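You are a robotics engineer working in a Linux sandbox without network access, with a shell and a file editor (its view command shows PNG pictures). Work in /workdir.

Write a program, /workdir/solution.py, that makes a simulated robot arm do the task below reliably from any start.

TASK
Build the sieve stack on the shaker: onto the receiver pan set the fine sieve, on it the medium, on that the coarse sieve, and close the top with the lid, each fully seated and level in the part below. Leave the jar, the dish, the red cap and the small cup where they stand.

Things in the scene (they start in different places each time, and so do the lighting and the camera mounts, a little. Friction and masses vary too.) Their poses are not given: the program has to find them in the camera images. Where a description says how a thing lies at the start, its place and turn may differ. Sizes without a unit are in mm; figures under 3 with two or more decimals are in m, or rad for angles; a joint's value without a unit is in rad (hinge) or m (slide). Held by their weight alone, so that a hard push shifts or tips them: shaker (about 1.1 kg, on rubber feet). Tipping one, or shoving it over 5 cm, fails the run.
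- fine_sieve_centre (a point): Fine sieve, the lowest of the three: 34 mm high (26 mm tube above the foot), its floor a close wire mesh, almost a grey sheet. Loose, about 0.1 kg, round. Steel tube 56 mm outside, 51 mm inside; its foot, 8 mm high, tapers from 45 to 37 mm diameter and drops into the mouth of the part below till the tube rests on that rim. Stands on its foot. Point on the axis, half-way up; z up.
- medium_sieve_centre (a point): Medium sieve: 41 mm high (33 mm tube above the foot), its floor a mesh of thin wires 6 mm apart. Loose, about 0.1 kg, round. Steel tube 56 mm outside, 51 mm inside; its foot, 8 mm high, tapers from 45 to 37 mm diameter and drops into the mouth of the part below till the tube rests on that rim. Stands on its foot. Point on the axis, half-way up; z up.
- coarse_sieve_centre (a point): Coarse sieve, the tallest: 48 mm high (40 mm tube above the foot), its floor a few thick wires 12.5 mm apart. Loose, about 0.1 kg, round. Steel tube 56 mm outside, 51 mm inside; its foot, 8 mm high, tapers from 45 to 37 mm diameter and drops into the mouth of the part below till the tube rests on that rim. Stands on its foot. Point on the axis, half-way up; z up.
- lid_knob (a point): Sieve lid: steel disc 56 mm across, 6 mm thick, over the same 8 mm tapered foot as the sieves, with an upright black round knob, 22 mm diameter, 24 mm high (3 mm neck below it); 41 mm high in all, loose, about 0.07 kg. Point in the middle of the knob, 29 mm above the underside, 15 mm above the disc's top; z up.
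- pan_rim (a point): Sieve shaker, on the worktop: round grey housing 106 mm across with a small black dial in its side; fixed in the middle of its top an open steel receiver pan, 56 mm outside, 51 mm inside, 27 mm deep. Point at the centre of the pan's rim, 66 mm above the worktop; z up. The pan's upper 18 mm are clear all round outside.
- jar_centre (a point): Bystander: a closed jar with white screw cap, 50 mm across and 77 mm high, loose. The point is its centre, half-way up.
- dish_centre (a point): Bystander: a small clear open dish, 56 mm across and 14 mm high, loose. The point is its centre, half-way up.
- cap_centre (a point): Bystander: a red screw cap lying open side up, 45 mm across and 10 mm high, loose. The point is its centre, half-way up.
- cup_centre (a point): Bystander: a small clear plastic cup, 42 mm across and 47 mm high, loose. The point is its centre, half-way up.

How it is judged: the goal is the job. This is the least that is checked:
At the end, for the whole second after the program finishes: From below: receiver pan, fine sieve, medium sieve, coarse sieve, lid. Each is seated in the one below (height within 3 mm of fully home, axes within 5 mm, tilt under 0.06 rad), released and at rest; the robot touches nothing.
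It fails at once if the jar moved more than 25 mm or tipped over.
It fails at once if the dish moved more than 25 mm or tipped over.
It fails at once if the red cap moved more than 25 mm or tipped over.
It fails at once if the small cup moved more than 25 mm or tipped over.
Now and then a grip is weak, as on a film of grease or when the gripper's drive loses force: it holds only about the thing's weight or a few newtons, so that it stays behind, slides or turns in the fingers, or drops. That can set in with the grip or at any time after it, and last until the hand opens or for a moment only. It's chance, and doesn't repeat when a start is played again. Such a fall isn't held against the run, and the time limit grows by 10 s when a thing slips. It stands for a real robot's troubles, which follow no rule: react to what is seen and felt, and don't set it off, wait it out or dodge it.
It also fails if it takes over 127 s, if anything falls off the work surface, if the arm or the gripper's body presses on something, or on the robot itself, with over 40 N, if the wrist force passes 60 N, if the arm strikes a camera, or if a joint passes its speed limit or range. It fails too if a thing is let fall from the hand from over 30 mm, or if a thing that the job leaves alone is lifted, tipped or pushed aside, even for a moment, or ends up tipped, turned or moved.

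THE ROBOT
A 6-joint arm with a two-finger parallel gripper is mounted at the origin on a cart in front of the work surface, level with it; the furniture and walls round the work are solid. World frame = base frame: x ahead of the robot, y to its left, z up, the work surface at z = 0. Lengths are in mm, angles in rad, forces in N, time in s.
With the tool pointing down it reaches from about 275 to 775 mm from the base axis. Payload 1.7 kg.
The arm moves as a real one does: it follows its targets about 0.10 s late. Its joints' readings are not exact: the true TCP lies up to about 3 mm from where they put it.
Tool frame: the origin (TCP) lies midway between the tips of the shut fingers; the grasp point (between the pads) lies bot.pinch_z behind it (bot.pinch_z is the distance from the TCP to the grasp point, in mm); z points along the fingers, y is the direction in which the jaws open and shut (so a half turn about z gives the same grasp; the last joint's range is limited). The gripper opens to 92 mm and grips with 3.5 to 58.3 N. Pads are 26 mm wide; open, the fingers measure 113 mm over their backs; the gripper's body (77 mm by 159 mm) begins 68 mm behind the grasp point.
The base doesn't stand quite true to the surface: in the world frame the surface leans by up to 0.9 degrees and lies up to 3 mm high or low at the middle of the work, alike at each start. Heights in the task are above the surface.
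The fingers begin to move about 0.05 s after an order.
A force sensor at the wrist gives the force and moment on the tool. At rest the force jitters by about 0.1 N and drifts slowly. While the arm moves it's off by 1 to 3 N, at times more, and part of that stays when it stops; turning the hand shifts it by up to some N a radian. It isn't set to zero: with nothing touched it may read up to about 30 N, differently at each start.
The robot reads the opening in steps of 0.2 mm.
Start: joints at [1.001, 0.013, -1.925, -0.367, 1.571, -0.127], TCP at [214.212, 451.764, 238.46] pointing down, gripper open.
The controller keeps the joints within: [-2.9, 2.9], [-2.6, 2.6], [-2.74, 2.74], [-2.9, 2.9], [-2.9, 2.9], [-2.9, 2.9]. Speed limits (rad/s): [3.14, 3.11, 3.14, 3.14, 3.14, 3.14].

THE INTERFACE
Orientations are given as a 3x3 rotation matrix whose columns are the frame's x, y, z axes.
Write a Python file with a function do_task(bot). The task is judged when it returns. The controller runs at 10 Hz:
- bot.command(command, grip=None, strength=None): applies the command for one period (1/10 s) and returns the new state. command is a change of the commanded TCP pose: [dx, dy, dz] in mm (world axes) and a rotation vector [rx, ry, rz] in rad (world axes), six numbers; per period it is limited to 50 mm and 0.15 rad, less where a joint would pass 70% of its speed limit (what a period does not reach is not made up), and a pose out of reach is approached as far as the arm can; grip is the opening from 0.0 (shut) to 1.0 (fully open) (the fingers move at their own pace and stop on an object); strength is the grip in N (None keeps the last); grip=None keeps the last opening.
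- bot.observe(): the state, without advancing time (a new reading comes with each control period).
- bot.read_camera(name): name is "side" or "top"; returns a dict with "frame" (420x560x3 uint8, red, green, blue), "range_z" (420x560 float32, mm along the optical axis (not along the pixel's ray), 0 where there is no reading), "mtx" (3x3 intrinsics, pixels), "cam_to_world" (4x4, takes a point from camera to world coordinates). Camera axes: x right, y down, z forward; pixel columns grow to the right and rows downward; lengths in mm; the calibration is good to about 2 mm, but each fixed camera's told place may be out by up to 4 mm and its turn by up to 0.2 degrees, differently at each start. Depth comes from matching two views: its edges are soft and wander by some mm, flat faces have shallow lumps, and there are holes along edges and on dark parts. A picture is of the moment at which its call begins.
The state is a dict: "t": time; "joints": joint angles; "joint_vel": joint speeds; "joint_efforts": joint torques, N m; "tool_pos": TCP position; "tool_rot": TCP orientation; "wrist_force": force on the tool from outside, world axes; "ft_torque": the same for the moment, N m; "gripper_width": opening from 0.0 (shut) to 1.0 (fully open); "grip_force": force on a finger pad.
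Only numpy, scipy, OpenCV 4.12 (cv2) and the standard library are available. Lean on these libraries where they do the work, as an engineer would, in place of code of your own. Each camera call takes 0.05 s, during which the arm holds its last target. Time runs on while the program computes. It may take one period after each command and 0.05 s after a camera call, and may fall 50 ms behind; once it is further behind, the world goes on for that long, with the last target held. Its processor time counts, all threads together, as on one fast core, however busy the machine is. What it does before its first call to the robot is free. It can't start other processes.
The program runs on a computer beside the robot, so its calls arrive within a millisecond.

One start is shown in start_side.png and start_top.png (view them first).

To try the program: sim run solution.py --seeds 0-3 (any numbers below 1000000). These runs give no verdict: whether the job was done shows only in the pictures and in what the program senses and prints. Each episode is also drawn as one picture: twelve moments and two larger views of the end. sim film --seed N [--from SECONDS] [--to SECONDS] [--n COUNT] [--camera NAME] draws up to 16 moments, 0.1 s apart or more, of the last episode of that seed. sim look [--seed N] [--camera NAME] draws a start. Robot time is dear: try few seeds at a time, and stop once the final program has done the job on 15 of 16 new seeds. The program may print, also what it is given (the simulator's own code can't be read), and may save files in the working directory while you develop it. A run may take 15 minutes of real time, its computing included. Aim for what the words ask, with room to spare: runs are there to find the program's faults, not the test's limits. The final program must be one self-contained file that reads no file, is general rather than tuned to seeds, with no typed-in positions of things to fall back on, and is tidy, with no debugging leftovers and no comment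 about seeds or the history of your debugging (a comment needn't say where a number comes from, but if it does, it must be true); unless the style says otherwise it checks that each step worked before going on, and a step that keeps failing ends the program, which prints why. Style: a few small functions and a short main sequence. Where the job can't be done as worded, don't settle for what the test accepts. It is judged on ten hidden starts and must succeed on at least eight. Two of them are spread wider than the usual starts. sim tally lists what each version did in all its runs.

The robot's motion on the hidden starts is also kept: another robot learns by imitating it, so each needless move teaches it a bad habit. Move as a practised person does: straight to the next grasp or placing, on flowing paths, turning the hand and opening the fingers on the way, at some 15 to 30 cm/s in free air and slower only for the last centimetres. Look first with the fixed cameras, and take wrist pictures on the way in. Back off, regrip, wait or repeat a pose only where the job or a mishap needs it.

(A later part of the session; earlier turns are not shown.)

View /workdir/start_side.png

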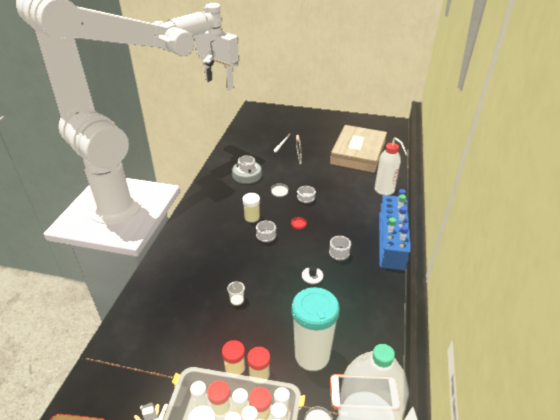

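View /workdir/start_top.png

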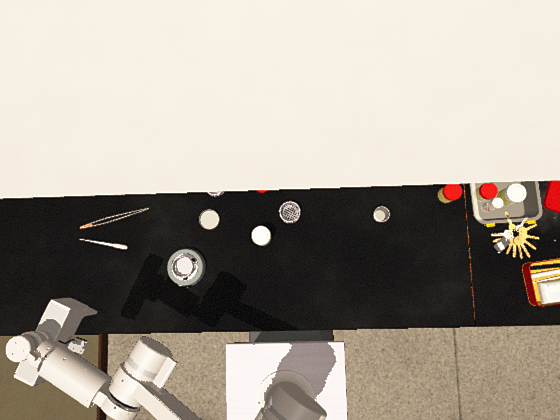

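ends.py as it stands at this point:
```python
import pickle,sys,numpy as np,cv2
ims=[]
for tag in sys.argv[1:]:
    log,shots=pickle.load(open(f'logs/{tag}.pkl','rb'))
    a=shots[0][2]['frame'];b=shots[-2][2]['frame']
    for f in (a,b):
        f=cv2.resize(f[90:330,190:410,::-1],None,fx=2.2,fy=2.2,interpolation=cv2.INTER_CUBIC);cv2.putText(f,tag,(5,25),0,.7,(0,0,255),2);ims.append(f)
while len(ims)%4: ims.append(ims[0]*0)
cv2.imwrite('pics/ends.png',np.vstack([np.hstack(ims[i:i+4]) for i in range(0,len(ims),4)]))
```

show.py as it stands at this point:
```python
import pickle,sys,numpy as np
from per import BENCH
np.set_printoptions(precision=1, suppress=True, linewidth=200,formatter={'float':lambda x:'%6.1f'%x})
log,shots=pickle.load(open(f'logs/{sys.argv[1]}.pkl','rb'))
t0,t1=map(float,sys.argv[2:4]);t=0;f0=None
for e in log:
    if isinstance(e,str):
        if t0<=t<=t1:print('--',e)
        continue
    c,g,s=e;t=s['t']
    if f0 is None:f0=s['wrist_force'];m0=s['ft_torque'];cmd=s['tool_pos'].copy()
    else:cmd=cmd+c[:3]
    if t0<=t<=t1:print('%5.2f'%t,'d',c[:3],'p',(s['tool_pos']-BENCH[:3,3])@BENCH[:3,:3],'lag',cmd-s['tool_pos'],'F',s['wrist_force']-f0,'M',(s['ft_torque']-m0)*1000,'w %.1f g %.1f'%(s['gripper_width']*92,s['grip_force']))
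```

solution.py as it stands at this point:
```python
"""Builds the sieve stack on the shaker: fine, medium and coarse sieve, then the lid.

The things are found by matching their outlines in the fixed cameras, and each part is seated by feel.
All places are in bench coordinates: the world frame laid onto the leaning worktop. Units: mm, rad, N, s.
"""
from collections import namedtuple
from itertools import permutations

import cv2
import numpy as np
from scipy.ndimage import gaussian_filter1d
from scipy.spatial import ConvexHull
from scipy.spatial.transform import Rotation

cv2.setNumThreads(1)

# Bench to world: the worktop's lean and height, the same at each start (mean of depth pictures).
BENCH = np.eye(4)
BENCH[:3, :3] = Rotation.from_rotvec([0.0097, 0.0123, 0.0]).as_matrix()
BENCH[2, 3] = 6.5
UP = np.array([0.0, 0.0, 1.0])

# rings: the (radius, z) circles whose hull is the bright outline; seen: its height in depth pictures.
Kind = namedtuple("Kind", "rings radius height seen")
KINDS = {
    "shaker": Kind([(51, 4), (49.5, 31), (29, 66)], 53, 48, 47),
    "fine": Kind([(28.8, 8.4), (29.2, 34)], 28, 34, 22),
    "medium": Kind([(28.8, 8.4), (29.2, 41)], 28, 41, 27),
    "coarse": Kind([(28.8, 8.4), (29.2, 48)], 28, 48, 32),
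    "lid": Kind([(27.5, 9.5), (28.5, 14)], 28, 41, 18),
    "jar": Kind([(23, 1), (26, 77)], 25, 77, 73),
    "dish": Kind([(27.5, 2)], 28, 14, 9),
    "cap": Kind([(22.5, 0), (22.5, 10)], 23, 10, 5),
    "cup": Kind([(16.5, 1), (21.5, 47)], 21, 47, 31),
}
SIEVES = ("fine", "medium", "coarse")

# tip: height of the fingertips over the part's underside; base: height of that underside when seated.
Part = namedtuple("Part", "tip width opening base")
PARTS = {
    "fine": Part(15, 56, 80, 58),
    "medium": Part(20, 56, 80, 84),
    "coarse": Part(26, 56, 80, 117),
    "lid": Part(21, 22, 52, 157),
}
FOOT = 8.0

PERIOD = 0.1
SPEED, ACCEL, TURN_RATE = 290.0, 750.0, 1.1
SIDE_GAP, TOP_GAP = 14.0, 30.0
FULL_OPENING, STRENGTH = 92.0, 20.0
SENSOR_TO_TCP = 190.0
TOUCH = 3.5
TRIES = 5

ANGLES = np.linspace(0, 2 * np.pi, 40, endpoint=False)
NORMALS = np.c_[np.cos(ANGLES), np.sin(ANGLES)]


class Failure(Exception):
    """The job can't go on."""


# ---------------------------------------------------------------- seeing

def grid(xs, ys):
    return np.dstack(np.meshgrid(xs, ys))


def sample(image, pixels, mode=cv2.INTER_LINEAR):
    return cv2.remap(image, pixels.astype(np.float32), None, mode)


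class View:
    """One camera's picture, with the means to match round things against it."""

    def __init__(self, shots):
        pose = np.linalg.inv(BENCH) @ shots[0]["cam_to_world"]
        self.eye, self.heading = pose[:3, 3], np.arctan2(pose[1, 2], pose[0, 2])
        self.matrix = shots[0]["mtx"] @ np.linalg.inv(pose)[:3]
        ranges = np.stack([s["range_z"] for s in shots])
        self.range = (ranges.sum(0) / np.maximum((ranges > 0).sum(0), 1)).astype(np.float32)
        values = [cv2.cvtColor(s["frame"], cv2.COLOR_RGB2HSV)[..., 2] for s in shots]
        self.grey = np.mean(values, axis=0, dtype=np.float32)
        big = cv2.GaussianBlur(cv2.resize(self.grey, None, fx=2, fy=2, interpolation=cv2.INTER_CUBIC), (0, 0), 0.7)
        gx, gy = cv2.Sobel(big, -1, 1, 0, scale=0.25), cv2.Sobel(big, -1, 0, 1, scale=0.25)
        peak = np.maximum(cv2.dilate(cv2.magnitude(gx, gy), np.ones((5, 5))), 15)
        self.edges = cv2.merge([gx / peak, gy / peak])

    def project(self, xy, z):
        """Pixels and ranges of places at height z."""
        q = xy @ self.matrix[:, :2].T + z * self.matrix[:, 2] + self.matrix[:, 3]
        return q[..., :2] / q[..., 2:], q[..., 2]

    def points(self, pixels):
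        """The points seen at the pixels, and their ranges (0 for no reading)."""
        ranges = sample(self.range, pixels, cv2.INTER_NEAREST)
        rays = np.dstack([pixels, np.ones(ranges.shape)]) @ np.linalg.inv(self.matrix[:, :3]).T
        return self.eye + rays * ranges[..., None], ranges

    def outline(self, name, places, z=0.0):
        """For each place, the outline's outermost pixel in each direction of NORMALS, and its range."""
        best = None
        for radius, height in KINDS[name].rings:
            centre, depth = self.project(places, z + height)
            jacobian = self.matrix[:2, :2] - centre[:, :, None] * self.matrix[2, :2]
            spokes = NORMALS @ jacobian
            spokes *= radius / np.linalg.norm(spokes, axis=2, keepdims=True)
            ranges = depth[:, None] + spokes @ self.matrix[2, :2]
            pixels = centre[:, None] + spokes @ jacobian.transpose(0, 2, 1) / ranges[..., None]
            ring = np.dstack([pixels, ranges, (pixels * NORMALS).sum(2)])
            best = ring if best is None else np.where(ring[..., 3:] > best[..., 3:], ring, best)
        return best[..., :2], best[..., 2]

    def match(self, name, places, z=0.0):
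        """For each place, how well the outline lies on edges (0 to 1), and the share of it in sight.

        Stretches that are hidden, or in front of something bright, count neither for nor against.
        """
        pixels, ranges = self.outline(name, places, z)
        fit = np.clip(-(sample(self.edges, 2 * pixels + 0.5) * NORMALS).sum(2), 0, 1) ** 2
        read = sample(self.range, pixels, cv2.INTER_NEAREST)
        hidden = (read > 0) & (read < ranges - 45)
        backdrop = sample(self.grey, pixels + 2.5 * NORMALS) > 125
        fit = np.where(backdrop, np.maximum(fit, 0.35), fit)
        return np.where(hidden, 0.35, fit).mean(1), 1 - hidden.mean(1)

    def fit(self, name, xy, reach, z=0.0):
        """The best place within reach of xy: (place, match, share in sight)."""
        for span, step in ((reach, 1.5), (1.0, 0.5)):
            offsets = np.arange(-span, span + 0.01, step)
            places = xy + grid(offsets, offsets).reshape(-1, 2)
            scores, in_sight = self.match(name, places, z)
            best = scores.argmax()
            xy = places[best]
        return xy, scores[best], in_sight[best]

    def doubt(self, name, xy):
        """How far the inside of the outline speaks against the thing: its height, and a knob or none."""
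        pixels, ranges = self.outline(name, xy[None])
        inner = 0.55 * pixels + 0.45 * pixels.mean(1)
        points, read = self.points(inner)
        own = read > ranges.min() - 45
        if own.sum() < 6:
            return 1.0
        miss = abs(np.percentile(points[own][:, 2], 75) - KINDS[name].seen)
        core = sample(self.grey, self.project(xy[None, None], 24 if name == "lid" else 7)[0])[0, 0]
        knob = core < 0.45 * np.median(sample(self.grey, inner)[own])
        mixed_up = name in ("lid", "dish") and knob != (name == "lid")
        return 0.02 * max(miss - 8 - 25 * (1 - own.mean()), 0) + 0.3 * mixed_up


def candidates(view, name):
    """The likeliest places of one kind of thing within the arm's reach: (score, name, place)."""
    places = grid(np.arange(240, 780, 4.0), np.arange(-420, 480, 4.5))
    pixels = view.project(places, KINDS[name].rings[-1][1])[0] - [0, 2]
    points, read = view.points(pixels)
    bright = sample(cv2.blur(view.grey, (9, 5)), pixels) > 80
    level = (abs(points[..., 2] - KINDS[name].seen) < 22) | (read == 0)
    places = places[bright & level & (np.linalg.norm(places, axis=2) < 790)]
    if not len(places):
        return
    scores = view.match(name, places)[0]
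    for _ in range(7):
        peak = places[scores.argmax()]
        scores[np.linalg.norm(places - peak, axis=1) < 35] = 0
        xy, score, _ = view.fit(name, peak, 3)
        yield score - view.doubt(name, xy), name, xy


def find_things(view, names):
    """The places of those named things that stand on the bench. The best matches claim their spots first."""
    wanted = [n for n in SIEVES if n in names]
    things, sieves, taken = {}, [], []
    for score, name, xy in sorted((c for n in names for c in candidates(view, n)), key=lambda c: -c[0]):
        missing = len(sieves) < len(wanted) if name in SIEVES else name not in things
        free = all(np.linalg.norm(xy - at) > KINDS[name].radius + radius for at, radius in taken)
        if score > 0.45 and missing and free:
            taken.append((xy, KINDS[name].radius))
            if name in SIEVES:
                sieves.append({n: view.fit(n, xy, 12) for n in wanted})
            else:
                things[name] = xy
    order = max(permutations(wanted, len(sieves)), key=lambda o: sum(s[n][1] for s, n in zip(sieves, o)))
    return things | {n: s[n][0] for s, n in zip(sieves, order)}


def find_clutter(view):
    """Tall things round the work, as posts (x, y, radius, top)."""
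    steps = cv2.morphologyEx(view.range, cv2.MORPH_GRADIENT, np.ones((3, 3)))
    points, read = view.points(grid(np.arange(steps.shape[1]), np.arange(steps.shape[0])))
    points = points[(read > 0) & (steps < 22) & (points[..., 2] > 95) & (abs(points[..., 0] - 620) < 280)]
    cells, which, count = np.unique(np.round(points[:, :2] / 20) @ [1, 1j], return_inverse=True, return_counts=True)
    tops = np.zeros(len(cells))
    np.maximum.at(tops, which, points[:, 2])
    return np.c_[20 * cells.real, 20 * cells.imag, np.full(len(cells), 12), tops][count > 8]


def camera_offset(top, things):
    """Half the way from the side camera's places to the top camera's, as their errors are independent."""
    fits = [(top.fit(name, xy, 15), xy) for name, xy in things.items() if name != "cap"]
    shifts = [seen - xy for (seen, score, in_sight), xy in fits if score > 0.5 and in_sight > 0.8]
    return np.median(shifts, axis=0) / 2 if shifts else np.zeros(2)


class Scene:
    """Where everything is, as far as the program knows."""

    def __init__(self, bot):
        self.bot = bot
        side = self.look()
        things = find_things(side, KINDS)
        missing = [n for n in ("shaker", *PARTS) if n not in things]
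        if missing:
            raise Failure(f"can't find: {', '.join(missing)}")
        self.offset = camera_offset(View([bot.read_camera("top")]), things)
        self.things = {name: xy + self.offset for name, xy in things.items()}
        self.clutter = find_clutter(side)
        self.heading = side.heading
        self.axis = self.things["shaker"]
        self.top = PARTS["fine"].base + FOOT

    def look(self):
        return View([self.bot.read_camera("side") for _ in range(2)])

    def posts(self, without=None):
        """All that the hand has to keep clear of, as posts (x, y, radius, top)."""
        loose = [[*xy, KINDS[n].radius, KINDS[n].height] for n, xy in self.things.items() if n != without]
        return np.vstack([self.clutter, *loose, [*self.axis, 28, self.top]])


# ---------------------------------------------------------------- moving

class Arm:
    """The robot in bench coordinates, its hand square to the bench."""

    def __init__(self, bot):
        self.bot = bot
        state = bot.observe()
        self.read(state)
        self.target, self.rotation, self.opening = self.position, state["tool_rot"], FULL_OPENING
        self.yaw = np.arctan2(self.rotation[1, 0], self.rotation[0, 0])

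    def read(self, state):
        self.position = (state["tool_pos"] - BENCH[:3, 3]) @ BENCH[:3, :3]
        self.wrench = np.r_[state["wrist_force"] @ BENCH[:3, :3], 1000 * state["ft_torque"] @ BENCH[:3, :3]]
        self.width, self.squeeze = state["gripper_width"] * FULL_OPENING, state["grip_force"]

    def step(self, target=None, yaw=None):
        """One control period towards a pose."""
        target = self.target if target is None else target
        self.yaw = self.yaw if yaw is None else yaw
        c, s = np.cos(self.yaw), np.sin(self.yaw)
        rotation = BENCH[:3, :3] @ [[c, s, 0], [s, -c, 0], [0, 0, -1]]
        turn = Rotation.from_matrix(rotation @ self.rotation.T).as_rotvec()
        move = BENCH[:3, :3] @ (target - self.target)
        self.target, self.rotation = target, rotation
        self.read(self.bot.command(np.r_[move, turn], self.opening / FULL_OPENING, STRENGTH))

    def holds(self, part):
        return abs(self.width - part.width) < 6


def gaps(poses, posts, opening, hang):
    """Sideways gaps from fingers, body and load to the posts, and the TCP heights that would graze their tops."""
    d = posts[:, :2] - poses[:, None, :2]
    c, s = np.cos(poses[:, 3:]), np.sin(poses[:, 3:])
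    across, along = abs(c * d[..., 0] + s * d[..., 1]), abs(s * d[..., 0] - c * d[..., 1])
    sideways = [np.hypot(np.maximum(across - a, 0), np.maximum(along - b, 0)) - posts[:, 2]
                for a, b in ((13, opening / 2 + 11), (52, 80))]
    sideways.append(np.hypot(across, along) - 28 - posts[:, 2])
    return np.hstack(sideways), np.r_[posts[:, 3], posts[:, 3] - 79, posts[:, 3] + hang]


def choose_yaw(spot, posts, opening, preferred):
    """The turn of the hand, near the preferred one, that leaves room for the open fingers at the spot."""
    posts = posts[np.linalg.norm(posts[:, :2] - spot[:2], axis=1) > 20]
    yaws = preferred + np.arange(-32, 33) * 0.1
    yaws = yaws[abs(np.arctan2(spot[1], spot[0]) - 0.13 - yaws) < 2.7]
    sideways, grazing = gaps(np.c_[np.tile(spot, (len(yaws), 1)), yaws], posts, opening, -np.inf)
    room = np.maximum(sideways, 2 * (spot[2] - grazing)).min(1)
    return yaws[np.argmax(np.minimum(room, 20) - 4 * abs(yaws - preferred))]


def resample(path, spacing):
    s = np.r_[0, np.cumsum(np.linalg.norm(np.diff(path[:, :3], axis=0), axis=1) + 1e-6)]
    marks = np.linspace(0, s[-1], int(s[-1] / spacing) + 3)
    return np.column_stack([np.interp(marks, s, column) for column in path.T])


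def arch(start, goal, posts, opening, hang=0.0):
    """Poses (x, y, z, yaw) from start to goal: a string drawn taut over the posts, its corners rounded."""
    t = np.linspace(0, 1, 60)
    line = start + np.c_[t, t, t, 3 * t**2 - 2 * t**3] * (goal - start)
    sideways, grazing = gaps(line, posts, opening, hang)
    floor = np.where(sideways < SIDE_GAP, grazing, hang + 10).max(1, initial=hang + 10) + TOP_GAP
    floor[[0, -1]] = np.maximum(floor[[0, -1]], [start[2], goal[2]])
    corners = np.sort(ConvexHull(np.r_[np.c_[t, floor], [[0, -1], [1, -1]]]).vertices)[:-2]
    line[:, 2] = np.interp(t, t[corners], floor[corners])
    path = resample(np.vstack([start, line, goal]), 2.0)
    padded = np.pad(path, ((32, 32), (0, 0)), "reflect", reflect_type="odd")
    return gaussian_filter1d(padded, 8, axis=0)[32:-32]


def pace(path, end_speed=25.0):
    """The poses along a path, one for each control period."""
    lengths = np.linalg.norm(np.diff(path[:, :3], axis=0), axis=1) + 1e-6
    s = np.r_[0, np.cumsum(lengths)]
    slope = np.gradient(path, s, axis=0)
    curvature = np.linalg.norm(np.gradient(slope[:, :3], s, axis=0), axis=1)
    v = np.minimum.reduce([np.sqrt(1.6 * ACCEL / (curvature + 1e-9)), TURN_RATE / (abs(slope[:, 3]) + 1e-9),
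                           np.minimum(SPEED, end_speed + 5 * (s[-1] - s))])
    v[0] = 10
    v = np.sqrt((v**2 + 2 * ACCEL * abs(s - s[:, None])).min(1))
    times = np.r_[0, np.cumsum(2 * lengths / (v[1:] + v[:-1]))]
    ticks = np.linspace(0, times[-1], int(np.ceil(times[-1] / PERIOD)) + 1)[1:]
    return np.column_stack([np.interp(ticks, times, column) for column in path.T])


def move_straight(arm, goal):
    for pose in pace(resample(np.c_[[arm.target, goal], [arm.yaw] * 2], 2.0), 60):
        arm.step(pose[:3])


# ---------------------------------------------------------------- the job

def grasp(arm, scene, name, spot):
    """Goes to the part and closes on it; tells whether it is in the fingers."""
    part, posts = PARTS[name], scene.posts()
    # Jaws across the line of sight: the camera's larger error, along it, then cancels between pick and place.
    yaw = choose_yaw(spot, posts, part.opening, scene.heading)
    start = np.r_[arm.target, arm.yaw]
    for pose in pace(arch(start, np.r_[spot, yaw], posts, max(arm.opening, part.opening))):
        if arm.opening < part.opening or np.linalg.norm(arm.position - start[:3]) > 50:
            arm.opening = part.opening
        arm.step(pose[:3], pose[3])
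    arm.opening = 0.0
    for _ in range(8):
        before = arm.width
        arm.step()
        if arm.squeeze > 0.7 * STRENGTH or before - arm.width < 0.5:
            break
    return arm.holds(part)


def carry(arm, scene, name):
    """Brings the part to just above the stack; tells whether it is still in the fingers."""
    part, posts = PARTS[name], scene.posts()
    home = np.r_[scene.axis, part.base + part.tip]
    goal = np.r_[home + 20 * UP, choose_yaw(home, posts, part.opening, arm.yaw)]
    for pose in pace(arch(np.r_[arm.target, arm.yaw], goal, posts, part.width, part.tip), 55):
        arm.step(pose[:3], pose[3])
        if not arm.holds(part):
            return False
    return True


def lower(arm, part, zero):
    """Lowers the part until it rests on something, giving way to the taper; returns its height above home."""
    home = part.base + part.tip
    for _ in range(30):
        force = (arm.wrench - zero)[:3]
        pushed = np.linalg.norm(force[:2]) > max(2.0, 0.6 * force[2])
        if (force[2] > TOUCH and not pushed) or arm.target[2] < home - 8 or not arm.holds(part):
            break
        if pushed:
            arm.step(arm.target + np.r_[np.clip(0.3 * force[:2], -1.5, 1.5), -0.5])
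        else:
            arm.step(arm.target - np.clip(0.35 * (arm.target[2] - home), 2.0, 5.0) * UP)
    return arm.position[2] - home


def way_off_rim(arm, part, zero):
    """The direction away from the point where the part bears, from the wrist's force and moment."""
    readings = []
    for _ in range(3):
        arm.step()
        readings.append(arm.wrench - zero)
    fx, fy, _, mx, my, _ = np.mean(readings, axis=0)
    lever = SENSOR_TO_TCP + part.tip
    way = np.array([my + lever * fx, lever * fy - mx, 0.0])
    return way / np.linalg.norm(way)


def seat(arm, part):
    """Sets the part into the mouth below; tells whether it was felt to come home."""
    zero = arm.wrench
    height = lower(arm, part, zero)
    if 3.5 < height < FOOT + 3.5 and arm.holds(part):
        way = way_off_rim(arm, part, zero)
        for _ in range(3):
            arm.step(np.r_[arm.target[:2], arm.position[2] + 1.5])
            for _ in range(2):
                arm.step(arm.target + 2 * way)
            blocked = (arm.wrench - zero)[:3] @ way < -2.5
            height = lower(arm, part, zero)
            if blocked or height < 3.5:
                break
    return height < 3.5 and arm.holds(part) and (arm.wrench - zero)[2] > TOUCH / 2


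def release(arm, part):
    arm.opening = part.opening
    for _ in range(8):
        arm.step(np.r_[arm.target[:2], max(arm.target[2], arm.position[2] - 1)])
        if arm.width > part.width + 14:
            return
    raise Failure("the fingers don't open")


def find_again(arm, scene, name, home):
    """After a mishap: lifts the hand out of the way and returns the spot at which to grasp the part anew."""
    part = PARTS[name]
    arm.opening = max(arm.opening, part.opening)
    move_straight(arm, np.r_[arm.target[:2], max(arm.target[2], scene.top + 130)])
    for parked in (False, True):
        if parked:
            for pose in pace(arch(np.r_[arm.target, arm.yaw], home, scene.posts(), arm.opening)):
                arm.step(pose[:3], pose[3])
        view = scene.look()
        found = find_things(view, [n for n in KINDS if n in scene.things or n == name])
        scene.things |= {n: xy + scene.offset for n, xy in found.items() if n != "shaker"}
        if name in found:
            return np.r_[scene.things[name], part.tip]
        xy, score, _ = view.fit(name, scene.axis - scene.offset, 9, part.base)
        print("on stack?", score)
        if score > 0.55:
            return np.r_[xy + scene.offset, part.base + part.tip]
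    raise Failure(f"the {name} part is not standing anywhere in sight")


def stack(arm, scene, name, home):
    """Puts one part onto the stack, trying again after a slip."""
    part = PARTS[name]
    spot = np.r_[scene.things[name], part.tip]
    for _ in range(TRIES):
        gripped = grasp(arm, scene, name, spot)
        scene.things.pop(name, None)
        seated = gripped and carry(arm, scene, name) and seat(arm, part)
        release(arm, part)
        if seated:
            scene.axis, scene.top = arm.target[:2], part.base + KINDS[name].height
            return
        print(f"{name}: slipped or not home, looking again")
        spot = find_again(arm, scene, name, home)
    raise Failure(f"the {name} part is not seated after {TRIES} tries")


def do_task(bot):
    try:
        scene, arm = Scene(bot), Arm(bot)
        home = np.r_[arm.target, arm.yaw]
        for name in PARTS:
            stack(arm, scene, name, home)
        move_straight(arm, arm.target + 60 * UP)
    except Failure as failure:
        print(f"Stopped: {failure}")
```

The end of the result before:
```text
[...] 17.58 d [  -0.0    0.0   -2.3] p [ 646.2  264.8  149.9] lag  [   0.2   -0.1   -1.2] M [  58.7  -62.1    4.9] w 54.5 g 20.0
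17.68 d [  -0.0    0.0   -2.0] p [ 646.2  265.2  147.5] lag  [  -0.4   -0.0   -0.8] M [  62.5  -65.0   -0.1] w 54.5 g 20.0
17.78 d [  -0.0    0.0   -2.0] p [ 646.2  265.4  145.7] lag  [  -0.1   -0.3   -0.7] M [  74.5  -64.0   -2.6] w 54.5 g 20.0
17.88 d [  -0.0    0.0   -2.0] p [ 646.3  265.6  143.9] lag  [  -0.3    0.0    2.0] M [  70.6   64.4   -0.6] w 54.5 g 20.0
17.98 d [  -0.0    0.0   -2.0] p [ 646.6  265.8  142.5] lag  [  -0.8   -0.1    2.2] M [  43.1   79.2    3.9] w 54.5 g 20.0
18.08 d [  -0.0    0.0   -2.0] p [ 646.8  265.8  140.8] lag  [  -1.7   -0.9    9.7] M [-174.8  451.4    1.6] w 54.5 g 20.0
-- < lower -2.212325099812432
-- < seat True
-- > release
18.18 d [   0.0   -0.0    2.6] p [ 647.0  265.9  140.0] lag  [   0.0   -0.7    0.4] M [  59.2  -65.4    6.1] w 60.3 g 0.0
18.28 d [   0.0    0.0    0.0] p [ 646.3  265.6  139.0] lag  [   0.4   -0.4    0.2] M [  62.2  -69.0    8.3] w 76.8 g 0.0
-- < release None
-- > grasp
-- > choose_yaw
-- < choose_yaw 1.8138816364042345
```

```bash
cd /workdir; python3 - <<'E'
s=open('solution.py').read()
s=s.replace("from collections import namedtuple","from collections import deque, namedtuple")
s=s.replace('''        self.bot = bot
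        state = bot.observe()''','''        self.bot, self.wrenches = bot, deque(maxlen=9)
        state = bot.observe()''')
s=s.replace('''        self.width, self.squeeze''','''        self.wrenches.append(self.wrench)
        self.width, self.squeeze''')
s=s.replace("    zero = arm.wrench\n","    zero = np.median(arm.wrenches, axis=0)\n")
a=s.index("        force = (arm.wrench - zero)[:3]\n        pushed");b=s.index("    return arm.position[2] - home")
s=s[:a]+'''        force = (arm.wrench - zero)[:3]
        on_taper = np.linalg.norm(force[:2]) > max(2.5, 0.6 * force[2]) and arm.position[2] > home + 1
        if (force[2] > TOUCH and not on_taper) or arm.target[2] < home - 8 or not arm.holds(part):
            break
        if on_taper:
            arm.step(arm.target + np.clip(0.3 * (force - TOUCH * UP), -1.2, 1.2))
        else:
            arm.step(arm.target - np.clip(0.35 * (arm.target[2] - home), 1.5, 5.0) * UP)
'''+s[b:]
open('solution.py','w').write(s)
E
cat > exp1.py <<'E'

def experiment(bot):
    scene, arm = Scene(bot), Arm(bot)
    home = np.r_[arm.target, arm.yaw]
    true=scene.axis.copy()
    for name,e in zip(PARTS,[(10,0),(0,6),(-2,-11),(-7,7)]):
        scene.axis=true+e
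        stack(arm, scene, name, home)
        print(name,e,'ended at',scene.axis-true)
    move_straight(arm, arm.target + 60 * UP)
E
cat solution.py wrap.py exp1.py > dev.py; sim run dev.py --seeds 2-3 | tee out.txt; python3 ends.py $(grep -o 'log [0-9]*' out.txt | cut -c5-)
```

View /workdir/pics/ends.png

```text
seed 2: ran (26.42 s, 1.07 s of it while the program computed)
  peaks (forces smoothed over 0.04 s; joint_speed as a share of its limit): {'wrist_N': 15.51, 'joint_speed': 0.39}
  printed:
    fine (10, 0) ended at [-0.2  0.4]
    medium (0, 6) ended at [0. 6.]
    coarse (-2, -11) ended at [ -2. -11.]
    lid: slipped or not home, looking again
    on stack? 0.22128291244790246
    on stack? 0.22134713559835878
    Traceback (most recent call last):
      File "/workdir/dev.py", line 488, in do_task
        try: globals().get('experiment',_do_task)(b)
             ~~~~~~~~~~~~~~~~~~~~~~~~~~~~~~~~~~~~^^^
      File "/workdir/dev.py", line 502, in experiment
        stack(arm, scene, name, home)
        ~~~~~^^^^^^^^^^^^^^^^^^^^^^^^
      File "/workdir/dev.py", line 446, in stack
        spot = find_again(arm, scene, name, home)
      File "/workdir/dev.py", line 465, in g
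        b.mark('> '+n); r=f(*a,**k); b.mark(f'< {n} {r}')
                          ~^^^^^^^^
      File "/workdir/dev.py", line 430, in find_again
        raise Failure(f"the {name} part is not standing anywhere in sight")
    program.Failure: the lid part is not standing anywhere in sight
    
    log 25609 t 25.0167 [ 1.  -1.8] y1.8 y1.8 8.7 [-1.   0.2  0. ] 8.8 0.8 y1.8 y1.8 0.8 y1.8 y1.8 -2.8 y1.8 y1.8 -7.6 seat-FAILED@21.5
seed 3: ran (29.17 s, 0.92 s of it while the program computed)
  peaks (forces smoothed over 0.04 s; joint_speed as a share of its limit): {'wrist_N': 10.13, 'joint_speed': 0.46}
  printed:
    fine (10, 0) ended at [ 3.3 -2.9]
    medium (0, 6) ended at [-3.3  8.3]
    coarse (-2, -11) ended at [ -5.9 -11.8]
    lid: slipped or not home, looking again
    on stack? 0.010018045375147593
    on stack? 0.07957170879151902
    Traceback (most recent call last):
      File "/workdir/dev.py", line 488, in do_task
        try: globals().get('experiment',_do_task)(b)
             ~~~~~~~~~~~~~~~~~~~~~~~~~~~~~~~~~~~~^^^
      File "/workdir/dev.py", line 502, in experiment
        stack(arm, scene, name, home)
        ~~~~~^^^^^^^^^^^^^^^^^^^^^^^^
      File "/workdir/dev.py", line 446, in stack
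        spot = find_again(arm, scene, name, home)
      File "/workdir/dev.py", line 465, in g
        b.mark('> '+n); r=f(*a,**k); b.mark(f'< {n} {r}')
                          ~^^^^^^^^
      File "/workdir/dev.py", line 430, in find_again
        raise Failure(f"the {name} part is not standing anywhere in sight")
    program.Failure: the lid part is not standing anywhere in sight
    
    log 96454 t 27.7667 [-1.8  0.5] y1.8 y1.8 7.7 [-0.8 -0.6  0. ] 0.9 y1.1 y1.1 8.4 [-0.8  0.6  0. ] 1.6 y1.8 y1.8 3.6 [-1.  -0.2  0. ] 2.8 y1.8 y1.8 -7.6 seat-FAILED@23.5
seed 2 drawn, picture: /workdir/pics/film_28_2.png
seed 3 drawn, picture: /workdir/pics/film_28_3.png
2 run
```

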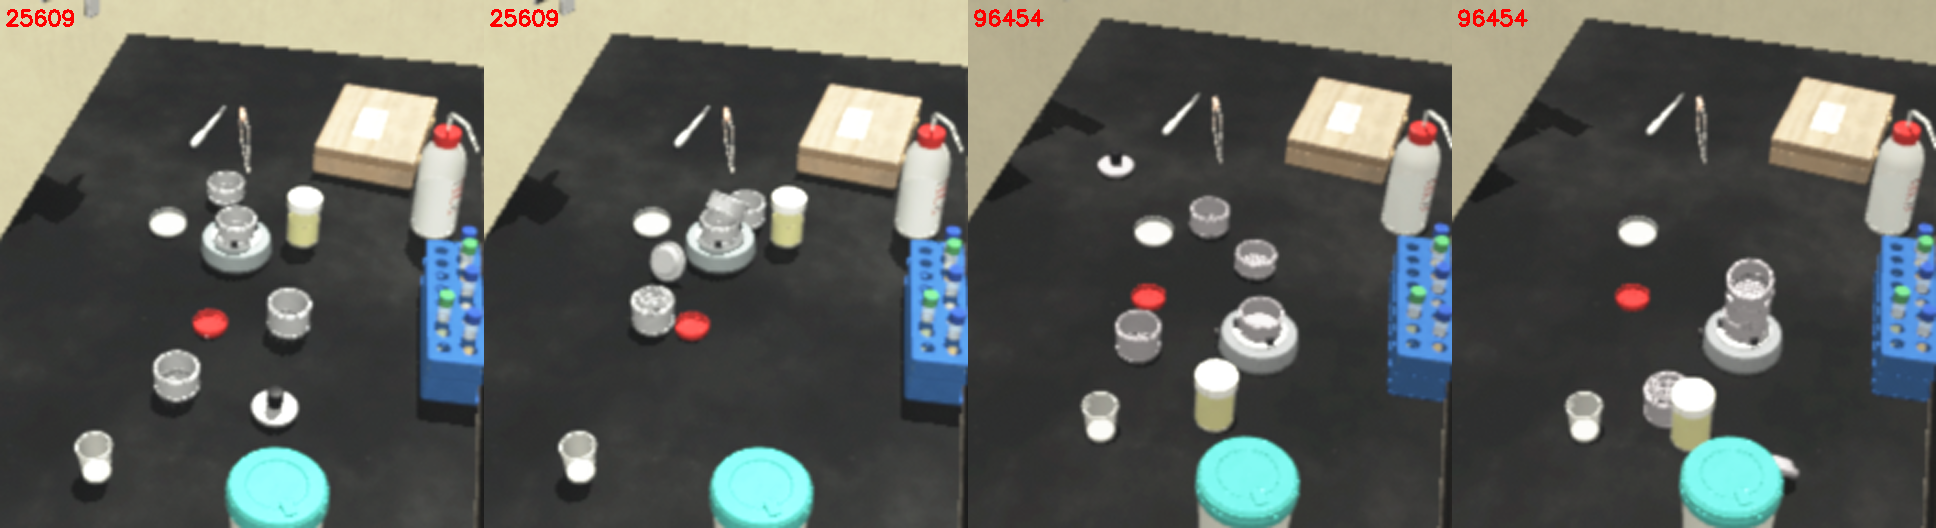

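```bash
cd /workdir; python3 show.py 25609 0 30|cut -c1-57,86- | awk '/> lower/{p=1} p{print} /< release/{p=0}'; sim film --seed 2 --from 14.5 --to 16.8 --n 12
```

```text
-- > lower
 4.32 d [  -0.1    0.0   -5.0] p [ 558.8  170.4   94.3] l[   0.7   -0.1   -0.8] M [-183.0  -26.2    1.5] w 54.9 g 20.0
 4.42 d [  -0.1    0.0   -5.0] p [ 558.0  170.0   87.8] l[  -0.2   -0.3   -1.0] M [-162.2   -7.5    1.4] w 54.9 g 20.0
 4.52 d [  -0.0    0.0   -3.5] p [ 558.0  170.0   83.4] l[  -0.1    0.1   -0.2] M [-168.9  -14.4    1.5] w 54.9 g 20.0
 4.62 d [  -0.0    0.0   -2.3] p [ 559.5  170.2   81.7] l[  -1.3   -0.8   10.8] M [-268.4  272.8   -4.5] w 54.9 g 20.0
-- < lower 8.720248569028158
-- > way_off_rim
 4.72 d [   0.0    0.0    0.0] p [ 560.6  170.4   81.6] l[  -2.2   -1.0   15.9] M [-306.7  456.9  -10.9] w 54.9 g 20.0
 4.82 d [   0.0    0.0    0.0] p [ 560.7  170.4   81.6] l[  -2.5   -0.8   15.0] M [-310.8  494.2   -5.9] w 54.9 g 20.0
 4.92 d [   0.0    0.0    0.0] p [ 560.7  170.4   81.6] l[  -2.5   -0.8   15.1] M [-318.0  494.7  -15.5] w 54.9 g 20.0
-- < way_off_rim [-1.   0.2  0. ]
 5.02 d [   0.1   -0.1    5.9] p [ 560.7  170.4   81.6] l[  -0.7   -0.3   14.4] M [-248.2   88.7   -7.1] w 54.9 g 20.0
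 5.12 d [  -1.9    0.5    0.0] p [ 558.9  170.1   81.9] l[   0.7   -0.5    0.1] M [-164.8  -69.9   -7.4] w 54.9 g 20.0
 5.22 d [  -1.9    0.5    0.0] p [ 556.8  169.7   81.9] l[   1.0   -0.1    1.8] M [-146.1 -192.2    4.3] w 54.9 g 20.0
-- > lower
 5.32 d [  -0.0    0.0   -3.5] p [ 554.9  169.4   81.8] l[   1.5    0.3    5.2] M [-142.9 -336.3   -2.9] w 54.9 g 20.0
-- < lower 8.796999932623734
 5.42 d [   0.0   -0.0    3.7] p [ 554.9  169.4   81.8] l[   0.8    0.3    5.8] M [-136.9 -222.1   -0.2] w 54.9 g 20.0
 5.52 d [  -1.9    0.5    0.0] p [ 554.1  169.2   81.9] l[   0.2   -0.0    0.3] M [-167.2  -68.3    3.0] w 54.9 g 20.0
 5.62 d [  -1.9    0.5    0.0] p [ 552.0  169.0   82.0] l[   0.5   -0.1   -0.6] M [-173.6  -12.9   -4.7] w 54.9 g 20.0
-- > lower
 5.72 d [  -0.0    0.0   -3.6] p [ 549.7  169.6   81.5] l[   0.5   -0.2   -0.8] M [-157.2    3.3   -4.0] w 54.9 g 20.0
 5.82 d [  -0.0    0.0   -2.3] p [ 550.5  170.5   81.9] l[   0.6   -0.0   -0.7] M [-164.1  -21.4    3.6] w 54.9 g 20.0
 5.92 d [  -0.0    0.0   -1.5] p [ 550.9  171.0   79.9] l[   0.2   -0.5   -0.6] M [-170.8  -18.5   -4.1] w 54.9 g 20.0
 6.02 d [  -0.0    0.0   -1.5] p [ 550.3  171.0   76.9] l[  -6.9   -2.3    5.5] M [-636.6 1409.4  -15.3] w 54.9 g 20.0
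 6.12 d [  -1.2   -0.7    0.7] p [ 549.7  170.8   75.2] l[  -7.4   -3.1    6.2] M [-764.2 1487.3  -15.7] w 54.9 g 20.0
 6.22 d [  -1.2   -0.9    0.9] p [ 548.3  170.6   73.8] l[   1.1   -0.2    4.7] M [-194.5 -147.3   -4.3] w 54.9 g 20.0
-- < lower 0.8346619812562039
-- < seat True
-- > release
 6.32 d [   0.0    0.0    0.0] p [ 547.5  170.4   73.9] l[   0.5   -0.2    0.0] M [-162.3  -13.5   -1.1] w 60.7 g 0.0
 6.42 d [   0.0    0.0    0.0] p [ 547.2  170.4   74.5] l[   0.5   -0.2   -0.2] M [-166.9   -5.3   -2.1] w 76.8 g 0.0
-- < release None
-- > lower
10.42 d [  -0.1    0.0   -5.0] p [ 548.4  173.5  124.1] l[   0.0    0.1   -1.0] M [-140.3  -11.9    2.2] w 54.5 g 20.0
10.52 d [  -0.1    0.0   -5.0] p [ 549.0  174.2  119.7] l[   0.8    0.2   -1.2] M [-156.7  -25.3   -0.5] w 54.5 g 20.0
10.62 d [  -0.0    0.0   -3.5] p [ 548.6  174.5  114.8] l[   0.7    0.1   -1.4] M [-174.1  -19.8   -3.7] w 54.5 g 20.0
10.72 d [  -0.0    0.0   -2.3] p [ 548.2  174.7  110.8] l[   0.6    0.1   -0.9] M [-240.3   -6.1   -8.1] w 54.5 g 20.0
10.82 d [  -0.0    0.0   -1.5] p [ 548.2  174.9  108.5] l[   0.5   -0.5   -0.9] M [-193.4   -8.1   -0.5] w 54.5 g 20.0
10.92 d [  -0.0    0.0   -1.5] p [ 548.2  175.2  107.1] l[   0.3   -0.3   -0.6] M [-190.6  -10.2   -4.5] w 54.5 g 20.0
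11.02 d [  -0.0    0.0   -1.5] p [ 548.3  175.3  105.9] l[  -0.2   -0.7    1.8] M [-292.2  116.1    2.2] w 54.5 g 20.0
11.12 d [  -0.0    0.0   -1.5] p [ 548.7  175.4  104.8] l[  -0.7   -0.3    2.2] M [-251.1  185.8   -2.7] w 54.5 g 20.0
-- < lower 0.8402799359736122
-- < seat True
-- > release
11.22 d [   0.0   -0.0    1.6] p [ 548.7  175.4  103.8] l[   0.4    0.2    0.5] M [-164.4  -18.3   -5.3] w 60.3 g 0.0
11.32 d [   0.0    0.0    0.0] p [ 548.4  175.4  103.5] l[   0.4    0.1    0.3] M [-159.4  -20.3   -4.9] w 76.8 g 0.0
-- < release None
-- > lower
14.72 d [  -0.1    0.0   -5.0] p [ 546.9  156.5  165.4] l[   0.6    0.4   -0.9] M [-136.5    2.7   -3.6] w 54.5 g 12.5
14.82 d [  -0.1    0.0   -5.0] p [ 546.6  157.2  159.0] l[   0.0    0.0   -1.3] M [-159.1  -14.8   -6.9] w 54.5 g 12.5
14.92 d [  -0.0    0.0   -3.5] p [ 546.4  157.5  153.5] l[  -0.3    0.0   -1.2] M [-151.8  -14.1    6.9] w 54.5 g 12.5
15.02 d [  -0.0    0.0   -2.3] p [ 546.4  157.8  149.9] l[  -0.3   -0.2    1.1] M [-173.2   65.6   -3.1] w 54.5 g 12.5
15.12 d [  -0.0    0.0   -1.5] p [ 546.5  158.1  148.0] l[  -0.3    0.3    1.2] M [-140.0   59.4   -2.4] w 54.5 g 12.5
15.22 d [  -0.0    0.0   -1.5] p [ 546.4  158.3  146.4] l[   0.0    0.4    0.6] M [-133.2   78.7   -2.8] w 54.5 g 12.5
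15.32 d [  -0.0    0.0   -1.5] p [ 546.2  158.4  144.8] l[  -0.3    0.2    0.9] M [-141.2   58.8   -3.9] w 54.5 g 12.5
15.42 d [  -0.0    0.0   -1.5] p [ 546.1  158.3  143.0] l[   0.2    0.0    0.6] M [-142.5   66.5   -4.9] w 54.5 g 12.5
15.52 d [  -0.0    0.0   -1.5] p [ 546.0  158.3  141.4] l[  -0.1   -0.1    0.6] M [-161.1   45.5  -12.4] w 54.5 g 12.5
15.62 d [  -0.0    0.0   -1.5] p [ 546.3  158.3  140.2] l[  -0.4   -0.4    3.0] M [-228.0  136.0    5.5] w 54.5 g 20.0
-- < lower -2.7821979869922586
-- < seat True
-- > release
15.72 d [   0.0   -0.0    1.0] p [ 546.3  158.3  139.2] l[   0.7    0.0    0.2] M [-171.3  -25.3    2.0] w 60.3 g 0.0
15.82 d [   0.0    0.0    0.0] p [ 546.1  158.3  138.9] l[   0.4    0.1    0.1] M [-166.2   -9.3   -8.7] w 76.8 g 0.0
-- < release None
-- > lower
20.32 d [  -0.1    0.0   -5.0] p [ 541.8  174.5  200.0] l[   0.6   -0.1   -0.7] M [-150.1    0.7   -1.5] w 21.5 g 20.0
20.42 d [  -0.1    0.0   -5.0] p [ 541.4  175.1  193.4] l[   0.1   -0.1   -0.8] M [-159.5   -8.9   -2.9] w 21.5 g 20.0
20.52 d [  -0.0    0.0   -3.5] p [ 541.4  175.4  188.5] l[   0.0    0.0   -1.4] M [-166.8  -22.0   -2.1] w 21.5 g 20.0
20.62 d [  -0.0    0.0   -2.3] p [ 541.2  175.7  184.7] l[   0.5    0.4   -1.0] M [-161.0  -16.4   -8.3] w 21.5 g 20.0
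20.72 d [  -0.0    0.0   -1.5] p [ 541.2  176.0  182.5] l[   0.6    0.2   -1.0] M [-162.5  -20.4    2.7] w 21.5 g 20.0
20.82 d [  -0.0    0.0   -1.5] p [ 541.2  176.2  181.1] l[   0.1    0.2   -0.6] M [-168.0  -13.9    2.1] w 21.5 g 20.0
20.92 d [  -0.0    0.0   -1.5] p [ 541.2  176.3  179.7] l[   0.5   -0.0   -0.5] M [-166.0   -8.0    1.7] w 21.5 g 20.0
21.02 d [  -0.0    0.0   -1.5] p [ 541.1  176.3  178.1] l[   0.7    0.4   -0.5] M [-162.5   -9.3    1.2] w 21.5 g 20.0
21.12 d [  -0.0    0.0   -1.5] p [ 541.1  176.3  176.5] l[   0.3    0.1   -0.6] M [-167.0  -10.7    1.4] w 21.5 g 20.0
21.22 d [  -0.0    0.0   -1.5] p [ 541.1  176.3  174.9] l[  -0.0    0.5   -0.7] M [-167.7  -15.8   -5.8] w 21.5 g 20.0
21.32 d [  -0.0    0.0   -1.5] p [ 541.1  176.3  173.4] l[   0.3    0.3   -0.6] M [-165.6  -16.5   -0.7] w 21.5 g 20.0
21.42 d [  -0.0    0.0   -1.5] p [ 541.0  176.3  171.9] l[   0.5    0.1   -0.8] M [-167.0  -17.8   -2.4] w 21.5 g 20.0
21.52 d [  -0.0    0.0   -1.5] p [ 541.1  176.3  170.4] l[   0.6   -0.1   -0.9] M [-166.6  -16.1   -7.8] w 21.5 g 20.0
-- < lower -7.6294615776315595
-- < seat False
-- > release
21.62 d [   0.0   -0.0    0.6] p [ 541.0  176.3  169.1] l[   0.3    0.1   -0.2] M [-167.3  -16.7    3.0] w 27.4 g 0.0
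21.72 d [   0.0    0.0    0.0] p [ 541.0  176.3  169.1] l[   0.3   -0.5    0.3] M [-194.4    6.3   -1.6] w 47.1 g 0.1
-- < release None
picture: /workdir/pics/part_0_2.png
```

View /workdir/pics/part_0_2.png

```bash
cd /workdir; python3 show.py 25609 12.5 14.8|cut -c1-57,86- ; echo; python3 show.py 96454 6 30|cut -c1-57,86- | awk '/> lower/{p=1} p{print} /< release/{p=0}'
```

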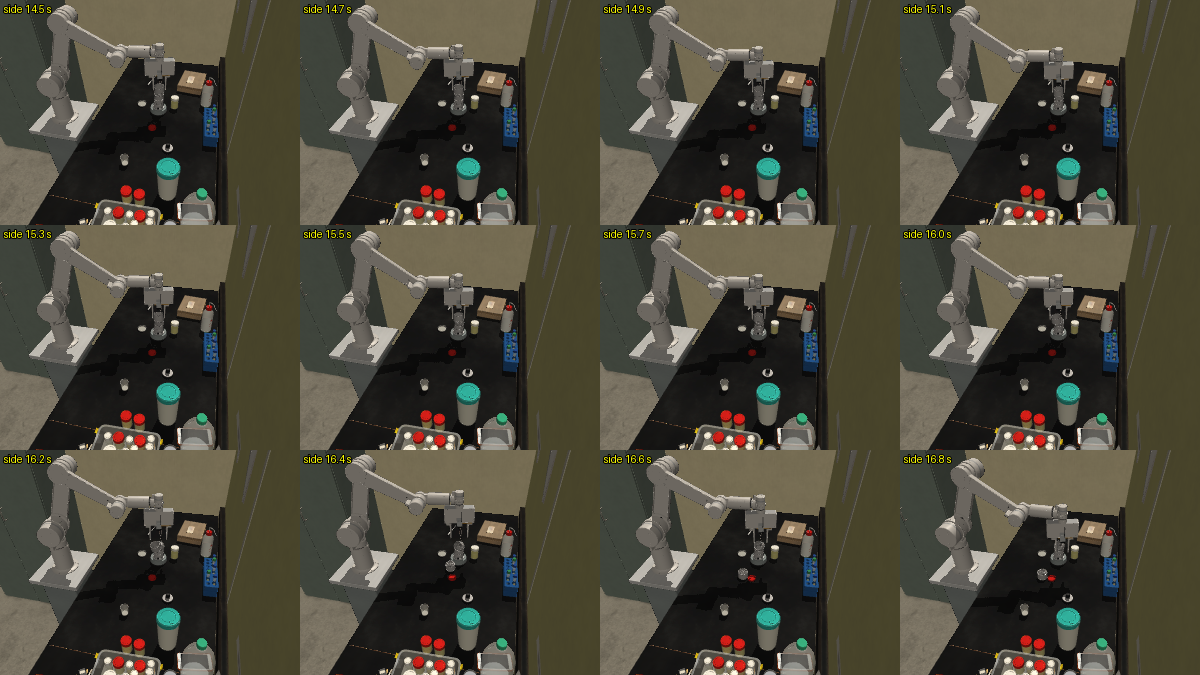

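```text
12.52 d [   7.8  -11.7  -17.3] p [ 639.2   41.0   92.2] l[   1.4   -2.3   -0.6] M [-208.4  -32.7   -3.2] w 80.1 g 0.0
12.62 d [   2.1   -3.3  -19.0] p [ 647.3   29.4   75.0] l[   1.4   -2.1    0.7] M [-225.0  -56.6    2.7] w 80.1 g 0.0
12.72 d [   0.1   -0.2  -13.2] p [ 649.7   25.3   56.6] l[   1.2   -0.8    0.2] M [-189.4  -13.7   -3.8] w 80.1 g 0.0
12.82 d [  -0.1    0.0   -8.2] p [ 650.1   24.7   43.1] l[   0.5    0.8   -0.1] M [-169.2  -16.8   -1.8] w 80.1 g 0.0
12.92 d [  -0.1    0.0   -5.0] p [ 651.0   24.5   35.6] l[  -0.2    0.3   -0.3] M [-169.5  -14.3   -1.7] w 80.1 g 0.0
13.02 d [  -0.0    0.0   -3.2] p [ 651.4   24.3   31.1] l[   0.5    0.2    0.1] M [-155.9  -12.6  -12.0] w 80.1 g 0.0
13.12 d [   0.0    0.0    0.0] p [ 651.1   23.9   27.9] l[   0.6    0.0   -0.1] M [-161.0  -25.4   -3.9] w 74.2 g 0.0
13.22 d [   0.0    0.0    0.0] p [ 650.8   23.6   26.9] l[   0.1   -0.1   -0.8] M [-158.1   -2.2   -1.2] w 54.5 g 20.0
-- < grasp True
-- > carry
-- > choose_yaw
-- < choose_yaw 1.8116159728678212
13.32 d [   0.0   -0.0    4.2] p [ 650.8   23.5   26.9] l[   0.4    0.2    0.2] M [-110.0   -8.0   -9.7] w 54.5 g 20.0
13.42 d [  -0.0    0.1   10.7] p [ 649.4   23.5   28.1] l[   0.1   -0.2   -2.1] M [-160.2  -10.6  -14.0] w 54.5 g 20.0
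13.52 d [  -1.0    1.4   17.1] p [ 648.5   23.6   38.6] l[   0.4    0.2   -2.1] M [-163.6   -9.9   -2.3] w 54.5 g 20.0
13.62 d [  -5.9    7.8   21.1] p [ 647.9   24.0   57.6] l[   1.0   -2.2   -0.4] M [-236.0  -59.4    4.6] w 54.5 g 20.0
13.72 d [ -10.3   13.5   21.0] p [ 642.6   30.2   79.1] l[   0.6   -1.5   -1.2] M [-222.7  -61.0   -3.4] w 54.5 g 20.0
13.82 d [ -10.7   13.9   20.6] p [ 632.6   43.0  100.3] l[   0.4   -0.8   -1.5] M [-167.8  -20.9   -6.2] w 54.5 g 20.0
13.92 d [ -10.7   13.9   20.5] p [ 621.5   57.4  120.8] l[   0.8    0.4   -0.4] M [-153.7    7.5   -9.8] w 54.5 g 12.7
14.02 d [ -10.8   14.0   20.4] p [ 610.6   71.7  141.2] l[  -0.0   -1.0   -1.3] M [-161.6   -9.6   -4.4] w 54.5 g 12.5
14.12 d [ -10.9   14.2   15.3] p [ 600.1   86.0  161.0] l[   1.7    0.1   -0.5] M [-157.7   -3.9    3.3] w 54.5 g 12.5
14.22 d [ -13.2   17.2    5.5] p [ 589.5  100.9  176.5] l[  -0.2   -0.5   -0.6] M [-186.1  -24.0    0.7] w 54.5 g 12.5
14.32 d [ -13.9   18.0    0.4] p [ 576.7  117.9  182.6] l[   1.7    0.4   -0.6] M [-167.1  -44.6    1.3] w 54.5 g 12.5
14.42 d [  -9.6   12.4   -3.5] p [ 562.0  134.8  180.8] l[   0.4    0.0   -1.3] M [-130.0   42.2   -5.8] w 54.5 g 12.5
14.52 d [  -4.2    5.4   -7.6] p [ 552.6  147.2  176.9] l[  -0.4    0.3   -1.4] M [-103.3   34.2   -1.2] w 54.5 g 12.5
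14.62 d [  -1.5    1.9   -6.1] p [ 548.3  153.8  171.4] l[  -0.2    0.7   -0.5] M [-132.5   15.9   -3.1] w 54.5 g 12.5
-- < carry True
-- > seat
-- > lower
14.72 d [  -0.1    0.0   -5.0] p [ 546.9  156.5  165.4] l[   0.6    0.4   -0.9] M [-136.5    2.7   -3.6] w 54.5 g 12.5

-- > lower
10.87 d [  -0.1    0.0   -5.0] p [ 658.1  -29.0  123.4] l[  -0.0   -0.8   -1.7] M [ -47.0  -37.5   -5.3] w 55.9 g 20.0
10.97 d [  -0.1    0.0   -5.0] p [ 659.8  -30.0  119.9] l[   0.3   -0.7   -0.6] M [ -36.7  -56.5   -5.1] w 55.9 g 20.0
11.07 d [  -0.0    0.0   -3.5] p [ 659.9  -30.4  115.7] l[   0.3   -0.3   -1.0] M [ -29.6  -42.2    8.7] w 55.9 g 20.0
11.17 d [  -0.0    0.0   -2.3] p [ 660.2  -30.9  112.4] l[  -0.9   -0.9    6.8] M [  90.3  159.6   21.2] w 55.9 g 20.0
-- < lower 8.421302243062172
-- > way_off_rim
11.27 d [   0.0    0.0    0.0] p [ 659.5  -31.2  109.5] l[  -0.1   -0.8   -1.0] M [ -85.5  -34.5   -1.4] w 55.9 g 20.0
11.37 d [   0.0    0.0    0.0] p [ 658.8  -31.2  107.8] l[   0.1   -0.7   -0.7] M [ -72.9  -32.9   -2.6] w 55.9 g 20.0
11.47 d [   0.0    0.0    0.0] p [ 658.9  -31.3  107.9] l[   0.0   -0.7   -0.8] M [ -71.5  -33.2    0.0] w 55.9 g 20.0
-- < way_off_rim [-0.8  0.6  0. ]
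11.57 d [   0.0   -0.0    1.2] p [ 658.9  -31.4  107.9] l[  -0.0   -0.7   -0.7] M [ -63.8  -44.2    7.8] w 55.9 g 20.0
11.67 d [  -1.6    1.2    0.0] p [ 658.9  -31.4  107.9] l[   0.5   -0.8   -0.5] M [ -75.1  -67.5   -4.7] w 55.9 g 20.0
11.77 d [  -1.6    1.2    0.0] p [ 657.2  -31.1  106.9] l[   0.3   -1.2   -0.8] M [ -99.2  -81.0    4.9] w 55.9 g 20.0
-- > lower
11.87 d [  -0.0    0.0   -1.9] p [ 655.6  -30.9  107.2] l[   0.5   -0.8   -1.0] M [ -72.1  -54.9   -8.0] w 55.9 g 20.0
11.97 d [  -0.0    0.0   -1.5] p [ 655.7  -30.9  107.4] l[   0.3   -0.7   -1.0] M [ -47.2  -41.1   -2.2] w 55.9 g 20.0
12.07 d [  -0.0    0.0   -1.5] p [ 656.3  -31.0  107.9] l[   0.2   -0.8   -1.0] M [ -33.8  -37.1    3.1] w 55.9 g 20.0
12.17 d [  -0.0    0.0   -1.5] p [ 656.7  -30.9  107.6] l[   0.3   -0.9   -0.5] M [ -46.0  -40.5   -3.0] w 55.9 g 20.0
12.27 d [  -0.0    0.0   -1.5] p [ 656.7  -30.5  105.6] l[  -0.8   -2.5    5.6] M [-433.0   59.6   -4.2] w 55.9 g 20.0
-- < lower 1.5809236057835818
-- < seat True
-- > release
12.37 d [   0.0   -0.0    3.1] p [ 657.2  -30.2  105.0] l[   0.1   -0.8    0.6] M [ -41.9  -45.9    5.7] w 61.7 g 0.0
12.47 d [   0.0    0.0    0.0] p [ 656.2  -29.6  104.0] l[   0.0   -0.8    0.0] M [ -26.6  -35.4   -0.7] w 77.2 g 0.0
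-- < release None
-- > lower
15.77 d [  -0.1    0.0   -5.0] p [ 655.4  -51.4  162.8] l[   0.2   -0.6   -1.8] M [ -25.5  -43.8  -10.4] w 56.5 g 20.0
15.87 d [  -0.1    0.0   -5.0] p [ 657.3  -50.5  159.9] l[   0.3   -0.7   -0.9] M [ -28.0  -50.7   -5.1] w 56.5 g 20.0
15.97 d [  -0.0    0.0   -3.5] p [ 657.5  -49.6  155.3] l[   0.4   -1.2   -1.1] M [ -32.2  -35.9   -4.2] w 56.5 g 20.0
16.07 d [  -0.0    0.0   -2.3] p [ 657.5  -49.2  151.2] l[  -1.0   -1.1    1.0] M [-130.2   34.2   -9.2] w 56.5 g 20.0
16.17 d [  -0.0    0.0   -1.5] p [ 657.5  -48.9  148.6] l[  -0.5   -0.5    0.5] M [   4.0   76.9   -1.7] w 56.5 g 20.0
16.27 d [  -0.0    0.0   -1.5] p [ 657.5  -48.6  146.6] l[  -0.7   -0.7    3.7] M [ -58.1   94.9  -13.0] w 56.5 g 20.0
-- < lower 3.584517719971359
-- > way_off_rim
16.37 d [   0.0    0.0    0.0] p [ 658.0  -48.6  146.2] l[  -1.1   -1.0    5.0] M [ -90.0  115.2  -16.9] w 56.5 g 20.0
16.47 d [   0.0    0.0    0.0] p [ 658.1  -48.7  146.0] l[  -1.1   -1.0    5.6] M [-105.0   97.3  -15.2] w 56.5 g 20.0
16.57 d [   0.0    0.0    0.0] p [ 658.1  -48.7  146.0] l[  -0.9   -1.0    5.6] M [-111.0  105.6  -15.6] w 56.5 g 20.0
-- < way_off_rim [-1.  -0.2  0. ]
16.67 d [   0.0   -0.0    3.3] p [ 658.1  -48.6  146.0] l[  -1.0   -1.0    5.7] M [-113.4   99.8  -17.4] w 56.5 g 20.0
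16.77 d [  -2.0   -0.4    0.0] p [ 657.8  -48.6  145.9] l[  -0.2   -1.1    5.8] M [-107.4  -75.1  -20.5] w 56.5 g 20.0
16.87 d [  -2.0   -0.4    0.0] p [ 656.4  -48.4  145.8] l[   1.0   -0.9    3.5] M [-175.2 -271.7  -45.5] w 56.5 g 20.0
-- > lower
-- < lower 2.8330283938395837
-- < seat True
-- > release
16.97 d [   0.0    0.0    0.0] p [ 653.4  -47.8  144.7] l[   0.0   -0.6    0.7] M [ -31.1  -21.6  -20.1] w 62.4 g 0.0
17.07 d [   0.0    0.0    0.0] p [ 652.7  -47.7  145.0] l[   0.2   -0.4    0.5] M [ -33.4  -57.2  -11.2] w 77.2 g 0.0
-- < release None
-- > lower
22.27 d [  -0.1    0.0   -5.0] p [ 651.7  -27.6  198.3] l[  -0.2   -0.4   -0.4] M [ -45.8  -64.2  -15.9] w 21.5 g 20.0
22.37 d [  -0.1    0.0   -5.0] p [ 652.5  -28.7  194.3] l[  -0.2   -0.0   -0.5] M [ -24.1  -46.5   -7.2] w 21.5 g 20.0
22.47 d [  -0.0    0.0   -3.5] p [ 652.2  -29.2  189.3] l[  -0.3   -0.5    0.1] M [ -32.3  -32.4  -16.0] w 21.5 g 20.0
22.57 d [  -0.0    0.0   -2.3] p [ 652.1  -29.7  185.1] l[  -0.0   -0.6   -0.4] M [ -37.8  -30.3   -4.8] w 21.5 g 20.0
22.67 d [  -0.0    0.0   -1.5] p [ 652.2  -30.0  182.6] l[   0.2   -0.6   -0.3] M [ -32.3  -37.2  -15.8] w 21.5 g 20.0
22.77 d [  -0.0    0.0   -1.5] p [ 652.3  -30.3  181.2] l[   0.4   -0.3   -0.7] M [ -30.4  -39.5   -6.0] w 21.5 g 20.0
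22.87 d [  -0.0    0.0   -1.5] p [ 652.4  -30.4  179.8] l[   0.1   -0.4   -0.8] M [ -26.4  -32.5   -5.2] w 21.5 g 20.0
22.97 d [  -0.0    0.0   -1.5] p [ 652.4  -30.4  178.1] l[   0.4   -0.6   -0.3] M [ -27.2  -42.2   -8.6] w 21.5 g 20.0
23.07 d [  -0.0    0.0   -1.5] p [ 652.3  -30.4  176.5] l[   0.3   -0.2   -0.7] M [ -25.3  -43.4   -6.2] w 21.5 g 20.0
23.17 d [  -0.0    0.0   -1.5] p [ 652.3  -30.4  174.9] l[   0.3   -0.6   -0.5] M [ -23.3  -44.5  -14.7] w 21.5 g 20.0
23.27 d [  -0.0    0.0   -1.5] p [ 652.3  -30.4  173.4] l[   0.3   -0.5   -0.6] M [ -26.7  -39.4   -2.9] w 21.5 g 20.0
23.37 d [  -0.0    0.0   -1.5] p [ 652.3  -30.5  171.9] l[   0.5   -0.8   -0.3] M [ -28.2  -39.9   -2.1] w 21.5 g 20.0
23.47 d [  -0.0    0.0   -1.5] p [ 652.3  -30.5  170.4] l[   0.1   -0.4   -0.8] M [ -38.3  -37.3   -5.6] w 21.5 g 20.0
-- < lower -7.618723888052557
-- < seat False
-- > release
23.57 d [   0.0   -0.0    0.7] p [ 652.2  -30.5  169.1] l[   0.3   -0.4   -0.0] M [ -22.4  -33.0   -5.8] w 27.4 g 0.0
23.67 d [   0.0    0.0    0.0] p [ 652.2  -30.5  169.1] l[   0.1   -0.6    0.2] M [ -15.9  -42.3   -7.4] w 47.1 g 0.0
-- < release None
```

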